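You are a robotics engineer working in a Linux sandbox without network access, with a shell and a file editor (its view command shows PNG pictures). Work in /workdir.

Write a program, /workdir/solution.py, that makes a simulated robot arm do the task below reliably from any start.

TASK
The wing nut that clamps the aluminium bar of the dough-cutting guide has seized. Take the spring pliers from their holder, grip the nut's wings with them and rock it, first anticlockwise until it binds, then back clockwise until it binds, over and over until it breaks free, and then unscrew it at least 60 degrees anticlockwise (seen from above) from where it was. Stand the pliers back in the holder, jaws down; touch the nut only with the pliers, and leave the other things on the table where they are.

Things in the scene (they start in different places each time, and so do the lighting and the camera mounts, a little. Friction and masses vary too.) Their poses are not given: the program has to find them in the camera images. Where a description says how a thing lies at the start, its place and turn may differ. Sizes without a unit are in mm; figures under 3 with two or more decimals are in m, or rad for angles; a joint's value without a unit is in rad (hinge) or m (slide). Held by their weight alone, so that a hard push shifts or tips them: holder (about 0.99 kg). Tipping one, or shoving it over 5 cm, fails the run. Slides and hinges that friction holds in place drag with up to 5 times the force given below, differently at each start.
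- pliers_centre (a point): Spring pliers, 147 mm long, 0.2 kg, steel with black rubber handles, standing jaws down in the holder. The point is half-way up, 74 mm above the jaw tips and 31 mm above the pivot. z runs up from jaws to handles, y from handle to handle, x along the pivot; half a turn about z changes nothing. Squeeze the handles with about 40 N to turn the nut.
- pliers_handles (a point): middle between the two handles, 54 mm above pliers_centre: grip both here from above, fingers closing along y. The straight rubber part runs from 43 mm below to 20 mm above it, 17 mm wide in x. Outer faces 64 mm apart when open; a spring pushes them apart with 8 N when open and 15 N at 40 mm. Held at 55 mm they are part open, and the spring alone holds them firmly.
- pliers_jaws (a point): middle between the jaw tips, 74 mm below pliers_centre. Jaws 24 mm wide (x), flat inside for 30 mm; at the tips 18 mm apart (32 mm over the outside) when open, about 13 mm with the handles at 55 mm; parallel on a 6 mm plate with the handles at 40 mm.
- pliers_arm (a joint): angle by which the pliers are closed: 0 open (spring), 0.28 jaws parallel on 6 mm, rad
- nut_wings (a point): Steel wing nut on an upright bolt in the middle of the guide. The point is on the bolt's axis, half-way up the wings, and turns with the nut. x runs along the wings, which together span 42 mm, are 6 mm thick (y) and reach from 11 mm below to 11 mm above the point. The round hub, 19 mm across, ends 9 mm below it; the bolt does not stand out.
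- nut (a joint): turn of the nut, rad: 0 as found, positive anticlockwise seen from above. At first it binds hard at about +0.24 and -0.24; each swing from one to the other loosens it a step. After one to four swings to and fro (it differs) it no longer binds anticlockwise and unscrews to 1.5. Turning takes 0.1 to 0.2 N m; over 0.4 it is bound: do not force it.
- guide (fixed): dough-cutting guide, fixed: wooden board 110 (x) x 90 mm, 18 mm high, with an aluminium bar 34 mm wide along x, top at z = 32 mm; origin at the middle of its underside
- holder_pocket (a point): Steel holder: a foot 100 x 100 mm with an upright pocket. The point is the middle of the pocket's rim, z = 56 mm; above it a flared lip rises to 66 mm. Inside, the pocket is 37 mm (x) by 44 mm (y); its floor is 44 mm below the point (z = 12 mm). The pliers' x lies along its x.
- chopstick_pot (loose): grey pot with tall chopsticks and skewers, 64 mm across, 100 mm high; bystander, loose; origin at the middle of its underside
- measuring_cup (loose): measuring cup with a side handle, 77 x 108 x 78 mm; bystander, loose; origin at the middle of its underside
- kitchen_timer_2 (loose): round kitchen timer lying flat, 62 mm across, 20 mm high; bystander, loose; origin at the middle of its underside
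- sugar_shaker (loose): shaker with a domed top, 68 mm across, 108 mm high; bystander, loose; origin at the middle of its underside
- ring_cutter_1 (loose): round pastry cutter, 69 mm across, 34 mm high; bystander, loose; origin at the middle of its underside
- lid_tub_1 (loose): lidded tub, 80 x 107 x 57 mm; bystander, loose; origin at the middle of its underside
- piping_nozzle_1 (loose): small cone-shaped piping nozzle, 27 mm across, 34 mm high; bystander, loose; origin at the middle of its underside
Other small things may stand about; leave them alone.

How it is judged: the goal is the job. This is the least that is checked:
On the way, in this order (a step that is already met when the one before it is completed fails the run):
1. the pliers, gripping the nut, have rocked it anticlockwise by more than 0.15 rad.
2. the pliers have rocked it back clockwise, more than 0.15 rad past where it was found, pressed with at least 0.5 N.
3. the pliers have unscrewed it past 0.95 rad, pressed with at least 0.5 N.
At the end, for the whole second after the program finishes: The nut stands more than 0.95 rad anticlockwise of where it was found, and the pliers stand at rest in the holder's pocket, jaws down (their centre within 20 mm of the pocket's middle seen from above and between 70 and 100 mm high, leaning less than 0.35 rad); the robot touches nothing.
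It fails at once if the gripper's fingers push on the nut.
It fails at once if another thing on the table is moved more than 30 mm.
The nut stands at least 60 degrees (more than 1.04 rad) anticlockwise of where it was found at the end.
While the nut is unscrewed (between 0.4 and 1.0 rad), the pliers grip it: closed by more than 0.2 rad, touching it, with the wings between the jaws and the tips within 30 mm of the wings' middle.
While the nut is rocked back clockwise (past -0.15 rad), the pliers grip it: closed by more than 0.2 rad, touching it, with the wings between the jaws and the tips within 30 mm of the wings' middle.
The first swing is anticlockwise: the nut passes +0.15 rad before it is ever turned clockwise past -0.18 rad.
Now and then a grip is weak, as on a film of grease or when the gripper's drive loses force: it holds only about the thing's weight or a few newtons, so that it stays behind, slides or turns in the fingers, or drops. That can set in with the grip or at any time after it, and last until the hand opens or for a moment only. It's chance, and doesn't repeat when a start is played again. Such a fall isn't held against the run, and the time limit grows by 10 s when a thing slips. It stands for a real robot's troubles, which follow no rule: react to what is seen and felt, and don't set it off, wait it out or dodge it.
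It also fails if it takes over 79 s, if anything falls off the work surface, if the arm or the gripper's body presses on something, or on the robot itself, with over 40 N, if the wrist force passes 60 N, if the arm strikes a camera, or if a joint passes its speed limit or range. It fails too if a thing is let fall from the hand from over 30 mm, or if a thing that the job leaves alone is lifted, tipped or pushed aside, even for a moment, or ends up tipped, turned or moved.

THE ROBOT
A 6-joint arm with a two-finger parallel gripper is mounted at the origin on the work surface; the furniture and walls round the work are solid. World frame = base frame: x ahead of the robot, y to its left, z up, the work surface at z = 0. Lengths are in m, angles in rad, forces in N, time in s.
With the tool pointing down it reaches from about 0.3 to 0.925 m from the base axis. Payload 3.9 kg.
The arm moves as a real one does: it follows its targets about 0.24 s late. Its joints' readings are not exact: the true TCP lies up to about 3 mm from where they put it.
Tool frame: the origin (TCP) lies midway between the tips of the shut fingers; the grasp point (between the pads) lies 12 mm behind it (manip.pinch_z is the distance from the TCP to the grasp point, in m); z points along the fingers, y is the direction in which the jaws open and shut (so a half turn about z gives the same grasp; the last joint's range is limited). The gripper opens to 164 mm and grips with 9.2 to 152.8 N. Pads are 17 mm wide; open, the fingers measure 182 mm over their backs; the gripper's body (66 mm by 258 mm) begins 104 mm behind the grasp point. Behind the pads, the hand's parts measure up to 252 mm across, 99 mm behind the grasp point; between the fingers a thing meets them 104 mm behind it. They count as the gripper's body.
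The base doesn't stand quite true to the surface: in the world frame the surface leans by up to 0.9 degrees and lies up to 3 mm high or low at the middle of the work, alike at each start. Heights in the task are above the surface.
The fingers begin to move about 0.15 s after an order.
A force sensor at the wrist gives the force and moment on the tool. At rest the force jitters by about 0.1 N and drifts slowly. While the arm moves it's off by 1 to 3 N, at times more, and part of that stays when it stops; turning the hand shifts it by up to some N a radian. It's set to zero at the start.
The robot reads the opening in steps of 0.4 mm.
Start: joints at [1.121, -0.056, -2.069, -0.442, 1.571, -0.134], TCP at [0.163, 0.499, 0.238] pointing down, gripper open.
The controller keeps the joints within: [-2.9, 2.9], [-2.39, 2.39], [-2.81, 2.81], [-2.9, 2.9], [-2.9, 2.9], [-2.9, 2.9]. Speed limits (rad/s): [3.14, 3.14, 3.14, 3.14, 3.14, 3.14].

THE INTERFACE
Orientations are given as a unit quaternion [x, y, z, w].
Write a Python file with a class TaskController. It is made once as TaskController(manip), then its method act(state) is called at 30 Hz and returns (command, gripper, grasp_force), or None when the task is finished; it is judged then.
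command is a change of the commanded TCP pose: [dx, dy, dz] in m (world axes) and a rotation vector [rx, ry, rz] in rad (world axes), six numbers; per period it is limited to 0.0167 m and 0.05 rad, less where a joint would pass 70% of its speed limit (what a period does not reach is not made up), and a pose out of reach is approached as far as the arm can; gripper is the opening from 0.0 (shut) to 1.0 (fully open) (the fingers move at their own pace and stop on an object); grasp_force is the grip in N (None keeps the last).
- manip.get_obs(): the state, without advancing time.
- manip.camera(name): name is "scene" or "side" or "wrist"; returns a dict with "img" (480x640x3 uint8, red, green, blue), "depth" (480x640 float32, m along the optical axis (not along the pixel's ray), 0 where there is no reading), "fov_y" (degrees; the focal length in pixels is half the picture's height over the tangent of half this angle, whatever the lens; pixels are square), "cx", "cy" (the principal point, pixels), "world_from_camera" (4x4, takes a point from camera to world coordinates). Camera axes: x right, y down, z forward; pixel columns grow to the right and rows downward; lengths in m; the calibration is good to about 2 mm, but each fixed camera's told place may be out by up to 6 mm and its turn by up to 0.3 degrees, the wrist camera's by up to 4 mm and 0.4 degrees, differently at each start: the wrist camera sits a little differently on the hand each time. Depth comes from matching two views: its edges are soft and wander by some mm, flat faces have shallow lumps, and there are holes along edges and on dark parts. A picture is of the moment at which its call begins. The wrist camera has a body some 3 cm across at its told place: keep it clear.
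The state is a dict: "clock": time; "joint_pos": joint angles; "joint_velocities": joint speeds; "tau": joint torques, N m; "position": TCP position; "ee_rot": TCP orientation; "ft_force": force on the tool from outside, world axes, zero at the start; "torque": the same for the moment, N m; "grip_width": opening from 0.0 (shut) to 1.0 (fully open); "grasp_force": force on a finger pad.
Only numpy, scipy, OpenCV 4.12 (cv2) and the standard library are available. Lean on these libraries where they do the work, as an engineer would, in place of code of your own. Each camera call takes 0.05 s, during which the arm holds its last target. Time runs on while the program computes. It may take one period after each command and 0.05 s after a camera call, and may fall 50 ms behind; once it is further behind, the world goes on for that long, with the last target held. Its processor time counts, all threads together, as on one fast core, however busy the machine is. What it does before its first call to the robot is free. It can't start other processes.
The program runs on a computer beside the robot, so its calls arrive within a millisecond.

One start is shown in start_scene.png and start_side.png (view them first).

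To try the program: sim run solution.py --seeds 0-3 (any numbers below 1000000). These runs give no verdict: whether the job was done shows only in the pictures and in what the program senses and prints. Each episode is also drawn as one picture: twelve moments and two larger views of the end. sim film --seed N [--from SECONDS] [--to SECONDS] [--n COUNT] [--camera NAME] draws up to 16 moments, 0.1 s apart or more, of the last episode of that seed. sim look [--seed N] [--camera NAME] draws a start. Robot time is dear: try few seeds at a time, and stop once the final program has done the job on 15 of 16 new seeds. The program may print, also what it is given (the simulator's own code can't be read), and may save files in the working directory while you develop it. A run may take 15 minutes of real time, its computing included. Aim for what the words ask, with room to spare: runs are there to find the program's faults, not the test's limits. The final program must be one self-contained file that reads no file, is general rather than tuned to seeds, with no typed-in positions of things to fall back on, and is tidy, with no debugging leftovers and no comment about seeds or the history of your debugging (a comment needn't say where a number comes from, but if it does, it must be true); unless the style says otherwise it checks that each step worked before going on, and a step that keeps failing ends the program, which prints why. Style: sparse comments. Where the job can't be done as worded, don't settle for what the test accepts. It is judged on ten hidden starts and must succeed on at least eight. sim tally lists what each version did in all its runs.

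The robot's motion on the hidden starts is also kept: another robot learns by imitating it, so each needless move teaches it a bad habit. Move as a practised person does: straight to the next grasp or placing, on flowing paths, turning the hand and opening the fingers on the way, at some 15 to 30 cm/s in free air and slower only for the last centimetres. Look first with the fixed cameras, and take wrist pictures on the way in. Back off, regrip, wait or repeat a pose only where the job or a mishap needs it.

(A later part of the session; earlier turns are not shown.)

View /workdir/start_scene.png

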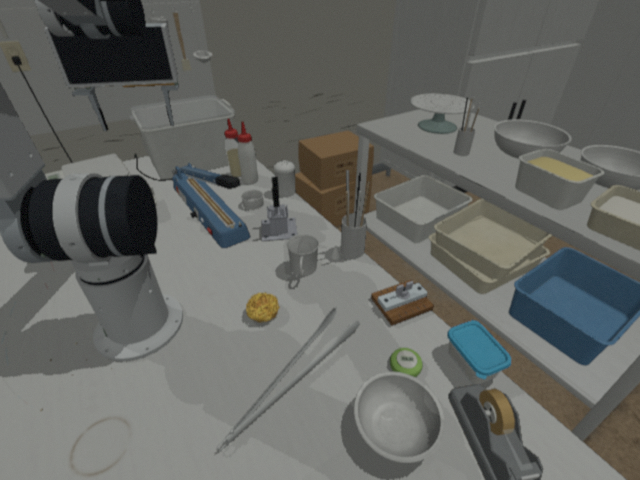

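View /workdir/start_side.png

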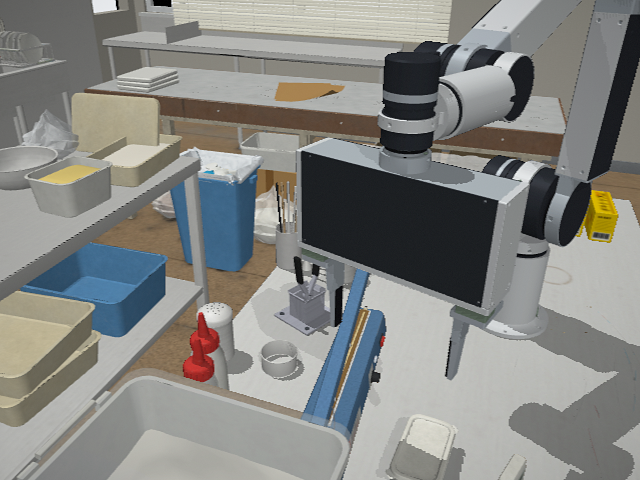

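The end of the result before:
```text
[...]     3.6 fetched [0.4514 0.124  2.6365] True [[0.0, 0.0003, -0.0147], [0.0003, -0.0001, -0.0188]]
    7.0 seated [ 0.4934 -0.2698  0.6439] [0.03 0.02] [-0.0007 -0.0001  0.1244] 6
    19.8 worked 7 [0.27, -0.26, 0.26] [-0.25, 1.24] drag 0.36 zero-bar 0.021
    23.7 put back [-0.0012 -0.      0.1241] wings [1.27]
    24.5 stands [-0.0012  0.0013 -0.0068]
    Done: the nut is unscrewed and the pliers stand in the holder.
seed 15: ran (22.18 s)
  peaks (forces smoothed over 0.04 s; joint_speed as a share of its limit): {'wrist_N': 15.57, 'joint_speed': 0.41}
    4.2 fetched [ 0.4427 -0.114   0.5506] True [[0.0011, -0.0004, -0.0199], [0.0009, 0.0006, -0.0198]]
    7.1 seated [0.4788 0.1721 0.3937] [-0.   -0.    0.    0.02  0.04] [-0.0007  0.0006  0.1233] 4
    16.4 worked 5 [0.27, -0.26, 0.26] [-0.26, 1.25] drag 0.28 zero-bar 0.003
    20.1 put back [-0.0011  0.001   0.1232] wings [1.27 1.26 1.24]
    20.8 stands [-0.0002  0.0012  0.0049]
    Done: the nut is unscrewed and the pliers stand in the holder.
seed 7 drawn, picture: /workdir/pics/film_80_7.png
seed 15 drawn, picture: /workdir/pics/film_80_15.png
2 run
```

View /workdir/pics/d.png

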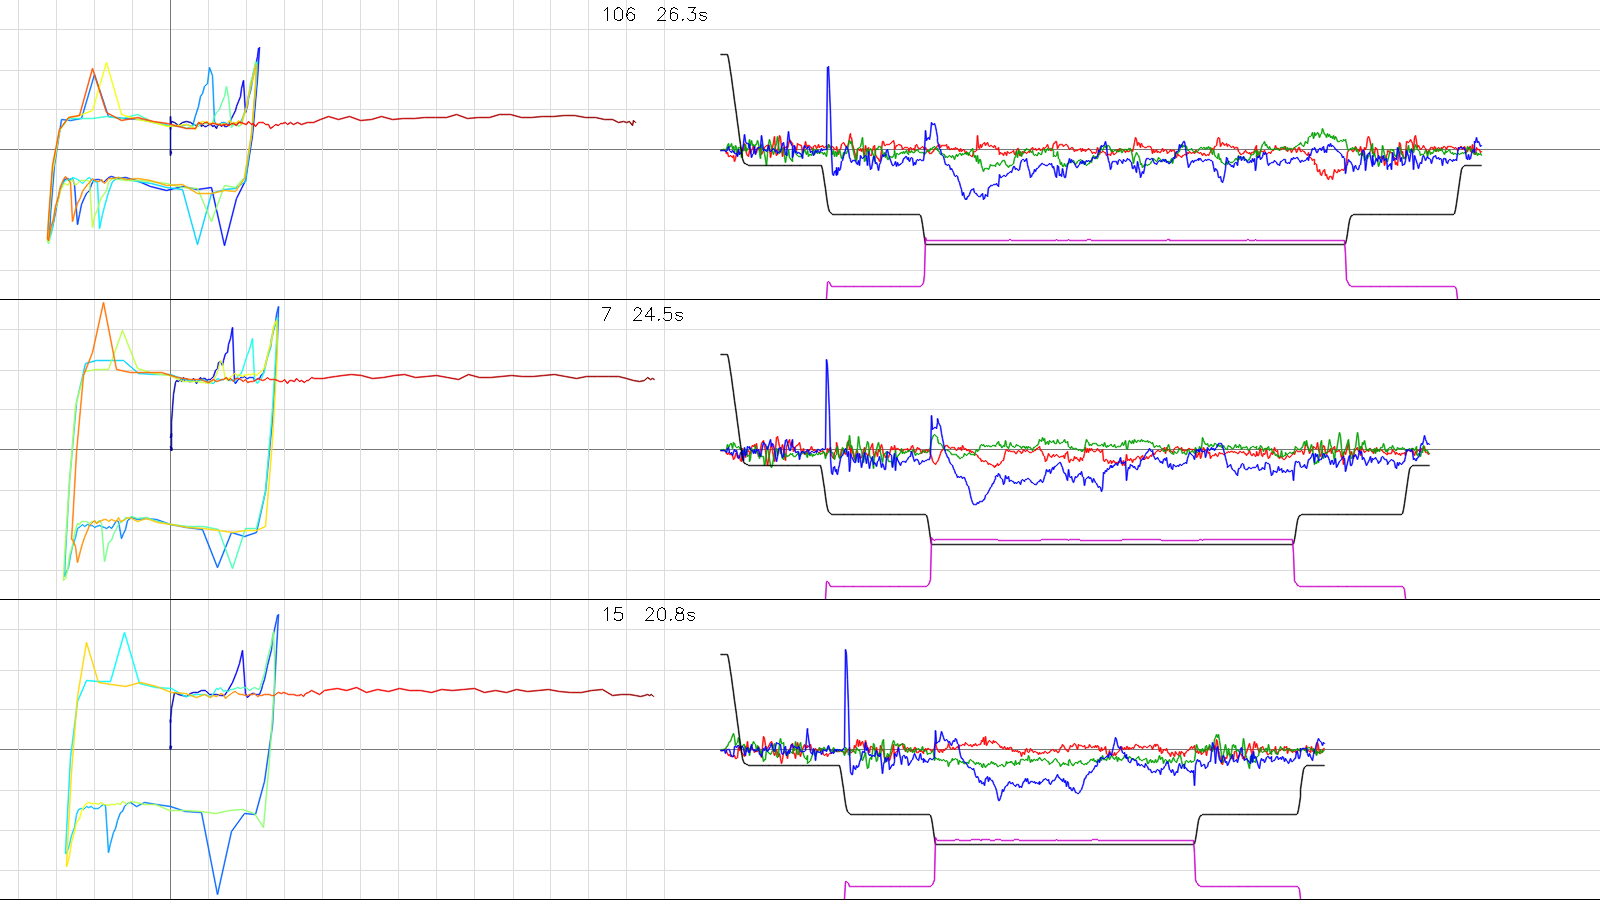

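```bash
cd /workdir; cat solution.py; sim run solution.py --seeds 201-208
```

```text
"""Free the seized wing nut with the spring pliers, unscrew it, and stand the pliers back in their holder."""
from itertools import combinations, permutations, product

import cv2
import numpy as np
from scipy import ndimage
from scipy.spatial.transform import Rotation

cv2.setNumThreads(1)

PERIOD = 1 / 30
STROKE = 0.164
BODY_FACE = 0.033
WIDE, OPEN, LIGHT, CARRY, SQUEEZE = 0.105, 0.09, 0.064, 0.057, 0.02
GRIP_FORCE = 40.0
SPEED, SLOW, ACCELERATION = 0.28, 0.07, 0.8

# Heights above the surface: of the TCP, then of the jaw tips.
FREE_HEIGHT, GRASP_HEIGHT = 0.265, 0.134
CARRY_HEIGHT, NUT_HEIGHT, POCKET_HEIGHT = 0.12, 0.05, 0.012
JAWS = np.array([0, 0, 0.1245])
ON_NUT = 0.028  # pliers stand this much higher on the nut than in the holder

UNSCREWED = 1.27
LAST_SWING_AT = 68.0
MISHAPS = 6

GUIDE_SCREWS = np.array([[0.044, 0, 0.033], [-0.044, 0, 0.033]])
HOLDER_SCREWS = np.array([[x, y, 0.006] for x in (-0.038, 0.038) for y in (-0.038, 0.038)])


class Mishap(Exception):
    """A step went wrong and may be tried again."""


class Failure(Exception):
    """The job cannot go on."""


def wrap(angle, period=np.pi):
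    return (angle + period / 2) % period - period / 2


def smoothstep(u):
    u = np.clip(u, 0, 1)
    return u * u * (3 - 2 * u)


def grid(*axes):
    return np.stack(np.meshgrid(*axes, indexing="ij"), -1).reshape(-1, len(axes))


def placed(model, poses):
    """The model's points at each pose (x, y, yaw), as poses x points x 3."""
    poses, model = np.atleast_2d(poses).astype(np.float32), model.astype(np.float32)
    c, s = np.cos(poses[:, 2:]), np.sin(poses[:, 2:])
    x = poses[:, :1] + c * model[:, 0] - s * model[:, 1]
    y = poses[:, 1:2] + s * model[:, 0] + c * model[:, 1]
    return np.stack([x, y, np.broadcast_to(model[:, 2], x.shape)], -1)


class View:
    """One picture, with the camera's pose in the frame that results are wanted in."""

    def __init__(self, shot, pose):
        self.img, self.depth = shot["img"], shot["depth"]
        self.grey = cv2.cvtColor(self.img, cv2.COLOR_RGB2GRAY)
        self.f = float(len(self.depth) / 2 / np.tan(np.radians(shot["fov_y"]) / 2))
        self.c = np.array([shot["cx"], shot["cy"]], np.float32)
        self.R, self.t = pose[:3, :3].astype(np.float32), pose[:3, 3].astype(np.float32)

    def project(self, points):
        q = ((points.reshape(-1, 3) - self.t) @ self.R).reshape(points.shape)
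        return (q[..., :2] / q[..., 2:] * self.f + self.c).astype(np.float32), q[..., 2]

    def sample(self, image, points):
        return cv2.remap(image, self.project(points)[0], None, cv2.INTER_LINEAR)

    def cloud(self, step=1, rows=slice(None), cols=slice(None)):
        v, u = (np.arange(n, dtype=np.float32)[s][::step] for n, s in zip(self.depth.shape, (rows, cols)))
        d = self.depth[rows, cols][::step, ::step]
        rays = np.stack(np.broadcast_arrays((u - self.c[0]) / self.f, (v[:, None] - self.c[1]) / self.f, 1), -1)
        points = (rays * d[..., None]).reshape(-1, 3).astype(np.float32) @ self.R.T + self.t
        points[d.ravel() <= 0] = np.nan
        return points.reshape(*d.shape, 3)

    def window(self, centre, radius):
        uv, z = self.project(np.array([centre], np.float32))
        r = self.f * radius / z[0]
        return tuple(slice(max(int(m - r), 0), max(int(m + r), 0)) for m in uv[0, ::-1])

    def on_plane(self, pixel, z):
        ray = self.R @ np.r_[(pixel - self.c) / self.f, 1]
        return self.t + ray * (z - self.t[2]) / ray[2]


def levelled(shot):
    """A fixed camera's view, corrected in tilt and height so that the surface is z = 0."""
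    pose = shot["world_from_camera"]
    p = View(shot, pose).cloud(6).reshape(-1, 3)
    p = p[(abs(p[:, 2]) < 0.02) & (np.hypot(p[:, 0], p[:, 1]) < 0.8)]
    A = np.c_[p[:, :2], np.ones(len(p))]
    plane = np.array([0, 0, np.median(p[:, 2])])
    for band in (0.008, 0.004, 0.003):
        on = abs(A @ plane - p[:, 2]) < band
        plane = np.linalg.lstsq(A[on], p[on, 2], rcond=None)[0]
    turn = Rotation.from_rotvec([-plane[1], plane[0], 0]).as_matrix()
    level = np.eye(4)
    level[:3, :3] = turn @ pose[:3, :3]
    level[:3, 3] = np.r_[pose[:2, 3], 0] + turn[:, 2] * (pose[2, 3] - plane @ np.r_[pose[:2, 3], 1])
    return View(shot, level)


def within_reach(cloud):
    distance = np.hypot(cloud[..., 0], cloud[..., 1])
    return (distance > 0.3) & (distance < 0.85) & (cloud[..., 0] > 0.1)


def cells(points, size=0.008):
    return np.unique(np.round(points / size), axis=0) * size


def best_pose(score, centres, least):
    if not len(centres):
        return None
    poses = np.array([[*c, a] for c in centres for a in np.arange(12) * np.pi / 12])
    k = np.arange(-3, 4)
    for step in (0.004, 0.0015):
        poses = poses[np.argmax(score(poses))] + grid(k, k, 22 * k) * step
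    scores = score(poses)
    return poses[np.argmax(scores)] if scores.max() > least else None


def spot_guide(view, cloud):
    """Rough pose of the guide: a brown board under a grey bar."""
    hue, saturation, _ = cv2.split(cv2.cvtColor(view.img, cv2.COLOR_RGB2HSV))
    h = cloud[..., 2]
    brown = (hue > 4) & (hue < 18) & (saturation > 100) & (h > 0.006) & (h < 0.028) & within_reach(cloud)
    wood = brown.astype(np.float32)
    metal = ((saturation < 70) & (h > 0.022) & (h < 0.042)).astype(np.float32)
    board = grid(np.linspace(-0.051, 0.051, 7), [-0.041, -0.032, -0.023, 0.023, 0.032, 0.041], [0.018])
    bar = grid(np.linspace(-0.051, 0.051, 8), [-0.012, 0.012], [0.032])

    def score(poses):
        return view.sample(wood, placed(board, poses)).mean(1) * view.sample(metal, placed(bar, poses)).mean(1)

    _, labels, stats, _ = cv2.connectedComponentsWithStats(cv2.dilate(brown.astype(np.uint8), np.ones((5, 5))))
    blobs = [np.median(cloud[brown & (labels == i)], 0) for i in 1 + np.argsort(-stats[1:, 4])[:4]]
    around = grid(*[np.arange(-0.04, 0.041, 0.01)] * 2)
    return best_pose(score, [b[:2] + d for b in blobs for d in around], 0.06)


def spot_holder(view, cloud):
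    """Rough pose of the holder: a rim with two black handles above it and screws around it."""
    h = cloud[..., 2]
    white = np.median(view.grey[abs(h) < 0.004])
    black = np.clip((0.46 - view.grey / white) / 0.15, 0, 1).astype(np.float32)
    lip = ((h > 0.045) & (h < 0.075)).astype(np.float32)
    dents = cv2.morphologyEx(np.log(view.grey.astype(np.float32) + 5), cv2.MORPH_BLACKHAT, np.ones((7, 7)))
    screws = np.clip(dents / 0.4, 0, 1) * ((h > -0.004) & (h < 0.011))
    handles = grid([-0.005, 0.005], [-1, 1], np.linspace(0.1, 0.156, 5))
    handles[:, 1] *= 0.028 + 0.28 * (handles[:, 2] - 0.14)
    rim = np.array([[0.024 * x, 0.027 * y, 0.06] for x in (-1, 0, 1) for y in (-1, 0, 1) if x or y])

    def score(poses):
        return (view.sample(black, placed(handles, poses)).mean(1) * view.sample(lip, placed(rim, poses)).mean(1)
                * (1 + view.sample(screws, placed(HOLDER_SCREWS, poses)).mean(1)))

    centres = cells(cloud[within_reach(cloud) & (h > 0.03) & (h < 0.09), :2])
    above = np.c_[centres, np.full(len(centres), 0.125)][None]
    return best_pose(score, centres[view.sample(cv2.dilate(black, np.ones((5, 19))), above)[0] > 0.5], 0.25)


def spot_obstacles(view, cloud, known):
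    sharp = cv2.morphologyEx(view.depth, cv2.MORPH_GRADIENT, np.ones((3, 3))) < 0.025
    p = cloud[sharp & (cloud[..., 2] > 0.03) & (cloud[..., 2] < 0.21) & (cloud[..., 0] > 0.15) & (cloud[..., 0] < 0.8)]
    for pose in known:
        p = p[np.linalg.norm(p[:, :2] - pose[:2], axis=1) > 0.06]
    return cells(p, 0.006)


def mount_error(view, width):
    """Offset of the wrist camera's told place, from where it sees the gripper's body and open pads."""
    p = view.cloud(2).reshape(-1, 3)
    x, y, z = p.T
    face = x[(abs(x - BODY_FACE) < 0.008) & (z > -0.17) & (z < -0.13)]
    dx = np.median(face) - BODY_FACE if len(face) > 100 else 0
    pads = y[(abs(x - dx) < 0.005) & (abs(abs(y) - width / 2) < 0.009) & (z < -0.005) & (z > -0.05)]
    sides = pads[pads > 0], pads[pads < 0]
    return np.array([dx, sum(map(np.median, sides)) / 2 if min(map(len, sides)) > 10 else 0, 0])


def floor_height(view, centre):
    p = view.cloud(5).reshape(-1, 3)
    z = p[(np.linalg.norm(p[:, :2] - centre[:2], axis=1) < 0.12) & (abs(p[:, 2]) < 0.014), 2]
    return float(np.median(z[z < np.percentile(z, 25) + 0.003])) if len(z) > 100 else None


def dark_spots(view, centre, z):
    """Places of the round dark screw heads that lie at height z around a point."""
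    size, half = 0.0005, 170
    k = np.arange(-half, half + 1) * size
    plane = np.stack(np.broadcast_arrays(centre[0] + k, centre[1] + k[:, None], z), -1).astype(np.float32)
    flat = cv2.GaussianBlur(np.log(view.sample(view.grey, plane).astype(np.float32) + 5), (0, 0), 1)
    ring = cv2.circle(np.zeros((29, 29), np.uint8), (14, 14), 14, 1)
    core = cv2.getStructuringElement(cv2.MORPH_ELLIPSE, (11, 11))
    spot = cv2.GaussianBlur(np.clip(cv2.erode(flat, ring) - cv2.dilate(flat, core), 0, 0.5), (0, 0), 1.5)
    n, labels = cv2.connectedComponents((spot > 0.1).astype(np.uint8))
    middles = ndimage.center_of_mass(spot, labels, np.arange(1, n))
    return centre[:2] + (np.reshape(middles, (-1, 2))[:, ::-1] - half) * size


def fit_screws(view, model, guess, floor):
    """The pose near the guess at which most of the model's screws are seen. Points are complex numbers."""
    spots = dark_spots(view, guess, floor + model[0, 2]) @ [1, 1j]
    screws = model[:, :2] @ [1, 1j]
    best, most = None, 1
    for (a, b), (p, q) in product(combinations(screws, 2), permutations(spots, 2)):
        turn = (q - p) / (b - a)
        shift = (p + q - turn * (a + b)) / 2
        if (abs(abs(q - p) - abs(b - a)) > 0.0025 or abs(np.angle(turn * np.exp(-1j * guess[2]))) > 0.6
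                or abs(shift - complex(*guess[:2])) > 0.03):
            continue
        gaps = abs((shift + turn * screws)[:, None] - spots)
        seen = gaps.min(1) < 0.003
        if seen.sum() > most:
            best, most = (screws[seen], spots[gaps.argmin(1)[seen]]), seen.sum()
    if best is None:
        return None
    a, b = best
    yaw = np.angle(np.vdot(a - a.mean(), b - b.mean()))
    shift = b.mean() - np.exp(1j * yaw) * a.mean()
    return np.array([shift.real, shift.imag, guess[2] + wrap(yaw - guess[2])])


def fit_bar(view, guess, floor):
    """The guide's pose from one screw and the direction of the bar, for when the hand hides the other screw."""
    spots = dark_spots(view, guess, floor + GUIDE_SCREWS[0, 2])
    gaps = np.linalg.norm(placed(GUIDE_SCREWS, guess)[0, :, None, :2] - spots, axis=2)
    p = view.cloud(2, *view.window(np.r_[guess[:2], floor + 0.032], 0.07)).reshape(-1, 3)
    p = p[(abs(p[:, 2] - floor - 0.031) < 0.005) & (np.linalg.norm(p[:, :2] - guess[:2], axis=1) < 0.06), :2]
    if gaps.min(initial=1) > 0.02 or len(p) < 600:
        return None
    screw, spot = np.unravel_index(gaps.argmin(), gaps.shape)
    yaws = guess[2] + np.arange(-0.3, 0.3, 0.005)
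    aside = abs((p - spots[spot]) @ [-np.sin(yaws), np.cos(yaws)])
    yaw = yaws[np.argmin((np.clip(aside - 0.015, 0, 0.005) ** 2).sum(0))]
    return np.r_[spots[spot] - GUIDE_SCREWS[screw, 0] * np.array([np.cos(yaw), np.sin(yaw)]), yaw]


def find_wings(view, centre, floor):
    """Direction of the nut's wings, if both are in plain sight."""
    p = view.cloud(1, *view.window(np.r_[centre[:2], floor + 0.06], 0.035)).reshape(-1, 3) - [*centre[:2], floor]
    p = p[(p[:, 2] > 0.056) & (p[:, 2] < 0.07) & (np.hypot(p[:, 0], p[:, 1]) < 0.027), :2] @ [1, 1j]
    if len(p) < 80 or abs(p.mean()) > 0.006 or not 0.0125 < np.std(p) < 0.016:
        return None
    moment = np.mean((p - p.mean()) ** 2)
    return np.angle(moment) / 2 if abs(moment) > 0.7 * np.var(p) else None


def handles_by_outline(view, centre, floor):
    rows, cols = view.window(np.r_[centre[:2], floor + 0.13], 0.085)
    p = view.cloud(1, rows, cols) - [*centre[:2], floor]
    grey = view.grey[rows, cols]
    top = (p[..., 2] > 0.125) & (p[..., 2] < 0.165) & (np.hypot(p[..., 0], p[..., 1]) < 0.07)
    if top.sum() < 100:
        return None
    black = (grey < 1.4 * np.median(grey[top]) + 14) & ~(p[..., 2] < 0.04)
    black = cv2.morphologyEx(black.astype(np.uint8), cv2.MORPH_OPEN, np.ones((5, 5)))
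    n, labels, stats, middles = cv2.connectedComponentsWithStats(black)
    votes = np.bincount(labels[top], minlength=n)
    pair = 1 + np.argsort(-votes[1:])[:2]
    if len(pair) < 2 or votes[pair[1]] < 20 or stats[pair, 4].max() > 2 * stats[pair, 4].min():
        return None
    return [complex(*view.on_plane(middles[i] + [cols.start, rows.start], floor + 0.13)[:2]) for i in pair]


def handles_by_depth(view, centre, floor):
    p = view.cloud(1, *view.window(np.r_[centre[:2], floor + 0.15], 0.05)).reshape(-1, 3) - [*centre[:2], floor]
    p = p[(p[:, 2] > 0.147) & (p[:, 2] < 0.165) & (np.hypot(p[:, 0], p[:, 1]) < 0.041), :2] @ [1, 1j]
    if len(p) < 100:
        return None
    left = (p / np.sqrt(np.mean(p ** 2))).real > 0
    return [complex(*centre[:2]) + p[side].mean() for side in (left, ~left)] if 0.2 < left.mean() < 0.8 else None


def find_handles(view, centre, floor):
    """Pose of standing pliers, from their two black handles."""
    for method in (handles_by_outline, handles_by_depth):
        a, b = method(view, centre, floor) or (0, 0)
        if 0.04 < abs(a - b) < 0.068:
            return np.array([(a + b).real / 2, (a + b).imag / 2, centre[2] + wrap(np.angle(1j * (a - b)) - centre[2])])
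    return None


def find_jaws(view, deepest):
    """Middle between the held pliers' jaw tips, from a view in the tool frame."""
    p = view.cloud(1, slice(120, 310), slice(250, 430)).reshape(-1, 3)
    p = p[(p[:, 2] > 0.045) & (p[:, 2] < deepest) & (abs(p[:, 1]) < 0.035) & (abs(p[:, 0]) < 0.07)]
    if len(p) < 150:
        return None
    slope = (p[:, 0] - view.t[0]) / (p[:, 2] - view.t[2])
    edge = np.percentile(slope, 99)
    front = p[(slope > edge - 0.022) & (slope < edge - 0.005)]
    if len(front) < 40:
        return None
    shoulder = np.percentile(front[:, 2], 30)
    sides = np.percentile(front[front[:, 2] < shoulder + 0.008, 1], [5, 95])
    if not 0.011 < sides[1] - sides[0] < 0.036:
        return None
    z = shoulder + 0.027
    return np.array([view.t[0] + edge * (z - view.t[2]) - 0.01, 1.2 * sides.mean(), z])


def route(start, end, obstacles):
    """The least bowed track that keeps the hanging pliers clear of tall things, and the height for their tips."""
    # Depth misses thin sticks, so anything as high as the chopstick pot counts as tall.
    tall = obstacles[obstacles[:, 2] > 0.088, :2]
    u = np.linspace(0, 1, 25)[:, None]
    across = np.array([[0, -1], [1, 0]]) @ (end - start) / max(np.linalg.norm(end - start), 0.05)
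    for bow in sorted(np.arange(-0.16, 0.161, 0.01), key=abs):
        track = start + u * (end - start) + 4 * u * (1 - u) * bow * across
        room = np.linalg.norm(track[:, None] - tall, axis=2).min(1, initial=1)
< truncated lines 324-521 >
...fixture):
        x, y, z, _ = np.linalg.solve(self.tool @ self.camera, np.r_[fixture.point(0.04), 1])
        return abs(x / z) < 0.5 and -0.35 < y / z < 0.05

    def look(self):
        """Take a wrist picture; returns it in the world's frame and in the tool's."""
        shot = self.manip.camera("wrist")
        self.looked_at = self.clock
        pose = shot["world_from_camera"].copy()
        pose[:3, 3] -= self.tool[:3, :3] @ self.mount
        return View(shot, pose), View(shot, np.linalg.inv(self.tool) @ pose)

    def see_nut(self, view):
        self.guide.refine(view, fit_bar)
        wings = find_wings(view, self.guide.pose, self.guide.floor) if self.guide.exact else None
        if wings is not None:
            self.wings.append(wings)

    def see_handles(self, view):
        handles = find_handles(view, self.stand.pose, self.stand_level())
        if handles is not None:
            self.handles.append(handles)
        return handles is not None

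    def see_jaws(self, view):
        jaws = find_jaws(view, min(0.16, self.pose[2] - 0.085))
        if jaws is not None:
            moved = np.linalg.norm(jaws - self.jaws) > 0.007
            self.sightings = [jaws] if moved else self.sightings[-6:] + [jaws]
            self.jaws = np.median(self.sightings, 0)

    def check_standing(self):
        """Look for the handles. If they lean they may be behind the gripper's body, so back off once."""
        for attempt in range(5):
            if self.see_handles(self.look()[0]):
                return
            if attempt == 1:
                yield from self.nudge(self.tool[:3, :3] @ [-0.04, 0, -0.02])
            yield from self.wait(0.15)
        raise Failure(f"the pliers are not standing at the {self.stand.name}; they seem to have fallen")

    def stand_level(self):
        return self.stand.floor + (ON_NUT if self.stand is self.guide else 0)

    def wing_yaw(self):
        """Median of the sightings. Until the nut has been turned, the bar's direction counts as one."""
        seen = np.array(self.wings + ([self.guide.pose[2]] if self.zero is None else []))
        return seen[0] + np.median(wrap(seen - seen[0]))

    def nut_yaws(self):
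        yaw = self.wing_yaw()
        return grip_yaws(yaw, self.guide.pose, np.array([-0.35, UNSCREWED]) - self.nut_angle(yaw))

    def nut_angle(self, yaw):
        return 0.0 if self.zero is None else 0.6 + wrap(yaw - self.zero - 0.6)

    # Steps

    def fetch(self):
        """Grip the handles of the pliers where they stand."""
        stand = self.stand
        self.opening, self.handles = OPEN if stand is self.holder else WIDE, []

        def goal():
            x, y, turn = self.handles[-1] if self.handles else stand.pose
            if len(self.handles) > 1:
                turn = np.median([turn, self.handles[-2][2], stand.pose[2]])
            x, y = stand.pose[:2] + 1.2 * ([x, y] - stand.pose[:2])  # any lean is greater at the handles' ends
            return np.array([x, y, self.stand_level() + GRASP_HEIGHT, yaw + wrap(turn - yaw)])

        def watch():
            if self.pose[2] < 0.175 and not self.handles:
                raise Mishap("the handles were not seen on the way down")
            if self.clock < self.looked_at + (0.3 if self.handles else 0.2) or self.pose[2] < 0.17:
                return
            if self.in_sight(stand):
                view, _ = self.look()
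                stand.refine(view)
                if self.distance(stand) < 0.05:
                    self.see_handles(view)
            elif self.in_sight(self.guide):
                self.see_nut(self.look()[0])

        if self.distance(stand) < 0.05:
            yield from self.wait(1, lambda: self.width > self.opening - 0.003)
            yield from self.check_standing()
            yaw = nearest(grip_yaws(self.handles[-1][2], stand.pose), self.target[3])
            above = np.r_[goal()[:2], self.target[2]]
            arrived = yield from self.glide(goal, [above], rounding=0.005, slow_in=0.035)
        else:
            yaw = min(grip_yaws(stand.pose[2], stand.pose),
                      key=lambda y: 1.2 * abs(y - self.target[3]) + abs(nearest(self.nut_yaws(), y) - y))
            via = [[*(u * stand.pose[:2] + (1 - u) * self.target[:2]), FREE_HEIGHT] for u in (0.3, 1)]
            arrived = yield from self.glide(goal, via, rounding=0.035, slow_in=0.035, watch=watch)
        if not arrived:
            yield from self.nudge([0, 0, 0.04])
            raise Mishap("a finger met something on the way down to the handles")
        # Closing lengthens the pliers a little, so the lift starts as the pads arrive.
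        self.opening = CARRY if stand is self.holder else LIGHT
        yield from self.wait(1, lambda: self.width < 0.082)
        if self.distance(stand) > 0.005:
            yield from self.wait(0.15)
            yield from self.nudge([*(stand.pose[:2] - self.target[:2]), 0.003])  # brings leaning pliers upright
            yield from self.wait(0.2)
        if stand is self.guide:
            yield from self.wait(0.15)
            yield from self.nudge([0, 0, stand.floor + NUT_HEIGHT + JAWS[2] - self.target[2]])  # off the hub
            self.opening, self.seated = CARRY, not self.unscrewed
        self.holding, self.jaws, self.sightings = True, JAWS, []
        self.felt_at = self.gripped_at = self.clock + 0.3

    def feel_pliers(self):
        if self.state["grasp_force"] > 1:
            self.felt_at = max(self.clock, self.felt_at)
        elif self.clock > self.felt_at + 0.1:
            self.holding, self.stand = False, min(self.holder, self.guide, key=self.distance)
            if self.distance(self.stand) > 0.045:
                raise Failure("the pliers fell on the way, and cannot be picked up lying down")
            raise Mishap("the pliers slipped out of the fingers")

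    def slipping(self):
        sprung = self.clock > self.gripped_at + 0.2 and self.width > CARRY + 0.006
        return sprung or np.linalg.norm(self.jaws - JAWS) > 0.012

    def carry(self, fixture, goal, slow_in, play, check=None):
        """Carry the pliers over to the guide or the holder and lower them onto it."""
        end = goal()
        if np.linalg.norm(end[:2] - self.target[:2]) < 0.015:
            via = []
        else:
            track, height = route(self.target[:2], end[:2], self.obstacles)
            via = np.c_[track, np.full(len(track), height + self.jaws[2])]

        def watch():
            self.feel_pliers()
            if self.clock > self.looked_at + 0.3 and self.pose[2] > 0.203:
                view, own = self.look()
                if self.pose[2] > 0.215:
                    self.see_jaws(own)
                if self.in_sight(self.guide):
                    self.see_nut(view)
                elif self.in_sight(fixture):
                    fixture.refine(view)
            if self.slipping():
                self.opening = SQUEEZE
            if check:
                check()

        return (yield from self.glide(goal, via, straight_out=0.06, slow_in=slow_in, play=play, watch=watch))

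    def seat_on_nut(self):
        guide = self.guide
        yaw = nearest(self.nut_yaws(), self.target[3])

        def goal():
            return self.tips_at(guide.point(NUT_HEIGHT), yaw + wrap(self.wing_yaw() - yaw))

        def check():
            if self.slipping():
                raise Mishap("the pliers shifted in the fingers")
            if not guide.exact and np.linalg.norm(self.pose - goal()) < 0.035:
                raise Mishap("the nut was not seen from close by")

        if not (yield from self.carry(guide, goal, 0.035, 0.002, check)):
            raise Mishap("the jaws met the nut instead of passing round its wings")
        self.seated = True

    def clamped(self):
        return 0.035 < self.width < 0.043 and self.state["grasp_force"] > 0.6 * GRIP_FORCE

    def work_nut(self):
        """Clamp the wings, rock the nut from bind to bind until it runs free, and unscrew it."""
        yield from self.wait(self.gripped_at - self.clock)
        self.rest_force, self.rest_torque = self.state["ft_force"].copy(), self.state["torque"][2]
        self.opening = SQUEEZE
        try:
            if not (yield from self.wait(1.2, self.clamped)):
                raise Mishap("the jaws did not clamp the wings")
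            yield from self.halt()
            self.pivot = self.tips()
            self.zero = self.pose[3] - self.nut_angle(self.pose[3])
            while self.clock < LAST_SWING_AT and not (yield from self.swing(1)):
                yield from self.swing(-1)
                self.rocked = True
            self.unscrewed = self.pose[3] - self.zero > UNSCREWED - 0.15
            yield from self.wait(0.15)
        finally:
            self.opening, self.wings = CARRY, [self.pose[3]]
        yield from self.wait(0.6, lambda: self.width < CARRY + 0.002 and self.state["grasp_force"] < 20)
        self.seated, self.felt_at, self.gripped_at = False, self.clock + 0.3, self.clock

    def swing(self, sense):
        """Turn the nut one way until it binds; returns True if it unscrewed instead.

        The nut also catches for a moment short of each bind. It loosens only if the hand
        eases into those catches and comes back through them briskly."""
        deadline = self.clock + 7
        while self.clock < deadline:
            if not self.clamped():
                raise Mishap("the grip on the nut gave way")
            angle = sense * (self.pose[3] - self.zero)
            torque = sense * (self.rest_torque - self.state["torque"][2])
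            if 0.035 < angle < 0.2:
                self.drags = self.drags[-60:] + [torque]
            excess = torque - (np.percentile(self.drags, 25) if self.drags else 0.35)
            # Until a bind has shown where the middle lies, feel the way slowly.
            if self.centred:
                bound = 0.245 < angle < 0.3 and excess > 0.16
                lead = np.clip(0.154 - 1.3 * angle, 0.05, 0.4)
            else:
                bound = 0.09 < angle < 0.45 and excess > 0.29
                lead = np.clip(0.1 - angle, 0.035, 0.08)
            if bound:
                self.zero += sense * (0.3 * (angle - 0.262) if self.centred else angle - 0.274)
                self.centred = True
                return False
            if excess > (0.42 if angle > 0.1 else 0.8):
                self.centred = False
                return angle > UNSCREWED - 0.15
            if sense < 0 and angle > 0.3:
                self.centred = False
            free_from = 0.34 if self.centred else 0.45
            if angle > free_from:
                if sense < 0 or not self.rocked:
                    return False
                if angle > UNSCREWED - 0.03:
                    return True
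                lead = min(0.05 + 2 * (angle - free_from), 0.22, UNSCREWED - angle + 0.01)
            # Turn about the jaws and yield to any load on them.
            give = 0.00006 * (self.state["ft_force"] - self.rest_force)
            self.pivot += 0.012 * give
            target = self.tips_at(self.pivot + give, self.pose[3])
            target[3] += sense * lead
            yield self.step(target)
        raise Mishap("the nut would not turn")

    def put_back(self):
        holder = self.holder
        yaw = nearest(grip_yaws(holder.pose[2], holder.pose), self.target[3])

        def goal():
            return self.tips_at(holder.point(POCKET_HEIGHT), yaw + wrap(holder.pose[2] - yaw))

        yield from self.carry(holder, goal, 0.07, 0.004)
        if self.pose[2] - goal()[2] > 0.015:
            yield from self.nudge([0, 0, 0.03])
            raise Mishap("the jaws did not go down into the pocket")
        yield from self.release(holder)
        if self.unscrewed and len(self.wings) > 2:
            self.unscrewed = self.nut_angle(self.wing_yaw()) > UNSCREWED - 0.18

    def stand_on_nut(self):
        yield from self.wait(0.5, lambda: self.width > CARRY - 0.003)
        yield from self.nudge([0, 0, POCKET_HEIGHT + ON_NUT - NUT_HEIGHT])
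        yield from self.wait(0.4, lambda: self.state["ft_force"][2] > self.rest_force[2] + 4)
        yield from self.halt()
        yield from self.release(self.guide)

    def release(self, stand):
        self.opening, self.stand, self.holding, self.seated = OPEN, stand, False, False
        yield from self.wait(1, lambda: self.width > OPEN - 0.012)

    def withdraw(self):
        self.opening = OPEN
        yield from self.nudge([0, 0, max(self.holder.floor + 0.2 - self.target[2], 0.005)])
        yield from self.check_standing()
seed 201: ran (27.45 s, 0.05 s of it while the program computed)
  peaks (forces smoothed over 0.04 s; joint_speed as a share of its limit): {'wrist_N': 14.14, 'joint_speed': 0.41}
  printed:
    Done: the nut is unscrewed and the pliers stand in the holder.
seed 202: ran (45.3 s, 0.05 s of it while the program computed)
  peaks (forces smoothed over 0.04 s; joint_speed as a share of its limit): {'wrist_N': 14.31, 'joint_speed': 0.41}
  printed:
    Done: the nut is unscrewed and the pliers stand in the holder.
seed 203: ran (42.33 s, 0.05 s of it while the program computed)
  peaks (forces smoothed over 0.04 s; joint_speed as a share of its limit): {'wrist_N': 13.12, 'joint_speed': 0.41}
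  printed:
    Done: the nut is unscrewed and the pliers stand in the holder.
seed 204: ran (31.53 s, 0.05 s of it while the program computed)
  peaks (forces smoothed over 0.04 s; joint_speed as a share of its limit): {'wrist_N': 14.37, 'joint_speed': 0.41}
  printed:
    Done: the nut is unscrewed and the pliers stand in the holder.
seed 205: ran (38.18 s)
  peaks (forces smoothed over 0.04 s; joint_speed as a share of its limit): {'wrist_N': 14.08, 'joint_speed': 0.41}
  printed:
    Done: the nut is unscrewed and the pliers stand in the holder.
seed 206: ran (26.35 s)
  peaks (forces smoothed over 0.04 s; joint_speed as a share of its limit): {'wrist_N': 14.76, 'joint_speed': 0.41}
  printed:
    Done: the nut is unscrewed and the pliers stand in the holder.
seed 207: ran (35.27 s, 0.05 s of it while the program computed)
  peaks (forces smoothed over 0.04 s; joint_speed as a share of its limit): {'wrist_N': 13.78, 'joint_speed': 0.41}
  printed:
    Done: the nut is unscrewed and the pliers stand in the holder.
seed 208: ran (27.18 s)
  peaks (forces smoothed over 0.04 s; joint_speed as a share of its limit): {'wrist_N': 14.47, 'joint_speed': 0.41}
  printed:
    Done: the nut is unscrewed and the pliers stand in the holder.
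seed 201 drawn, picture: /workdir/pics/film_88_201.png
seed 202 drawn, picture: /workdir/pics/film_88_202.png
seed 203 drawn, picture: /workdir/pics/film_88_203.png
seed 204 drawn, picture: /workdir/pics/film_88_204.png
seed 205 drawn, picture: /workdir/pics/film_88_205.png
seed 206 drawn, picture: /workdir/pics/film_88_206.png
seed 207 drawn, picture: /workdir/pics/film_88_207.png
seed 208 drawn, picture: /workdir/pics/film_88_208.png
8 run
```

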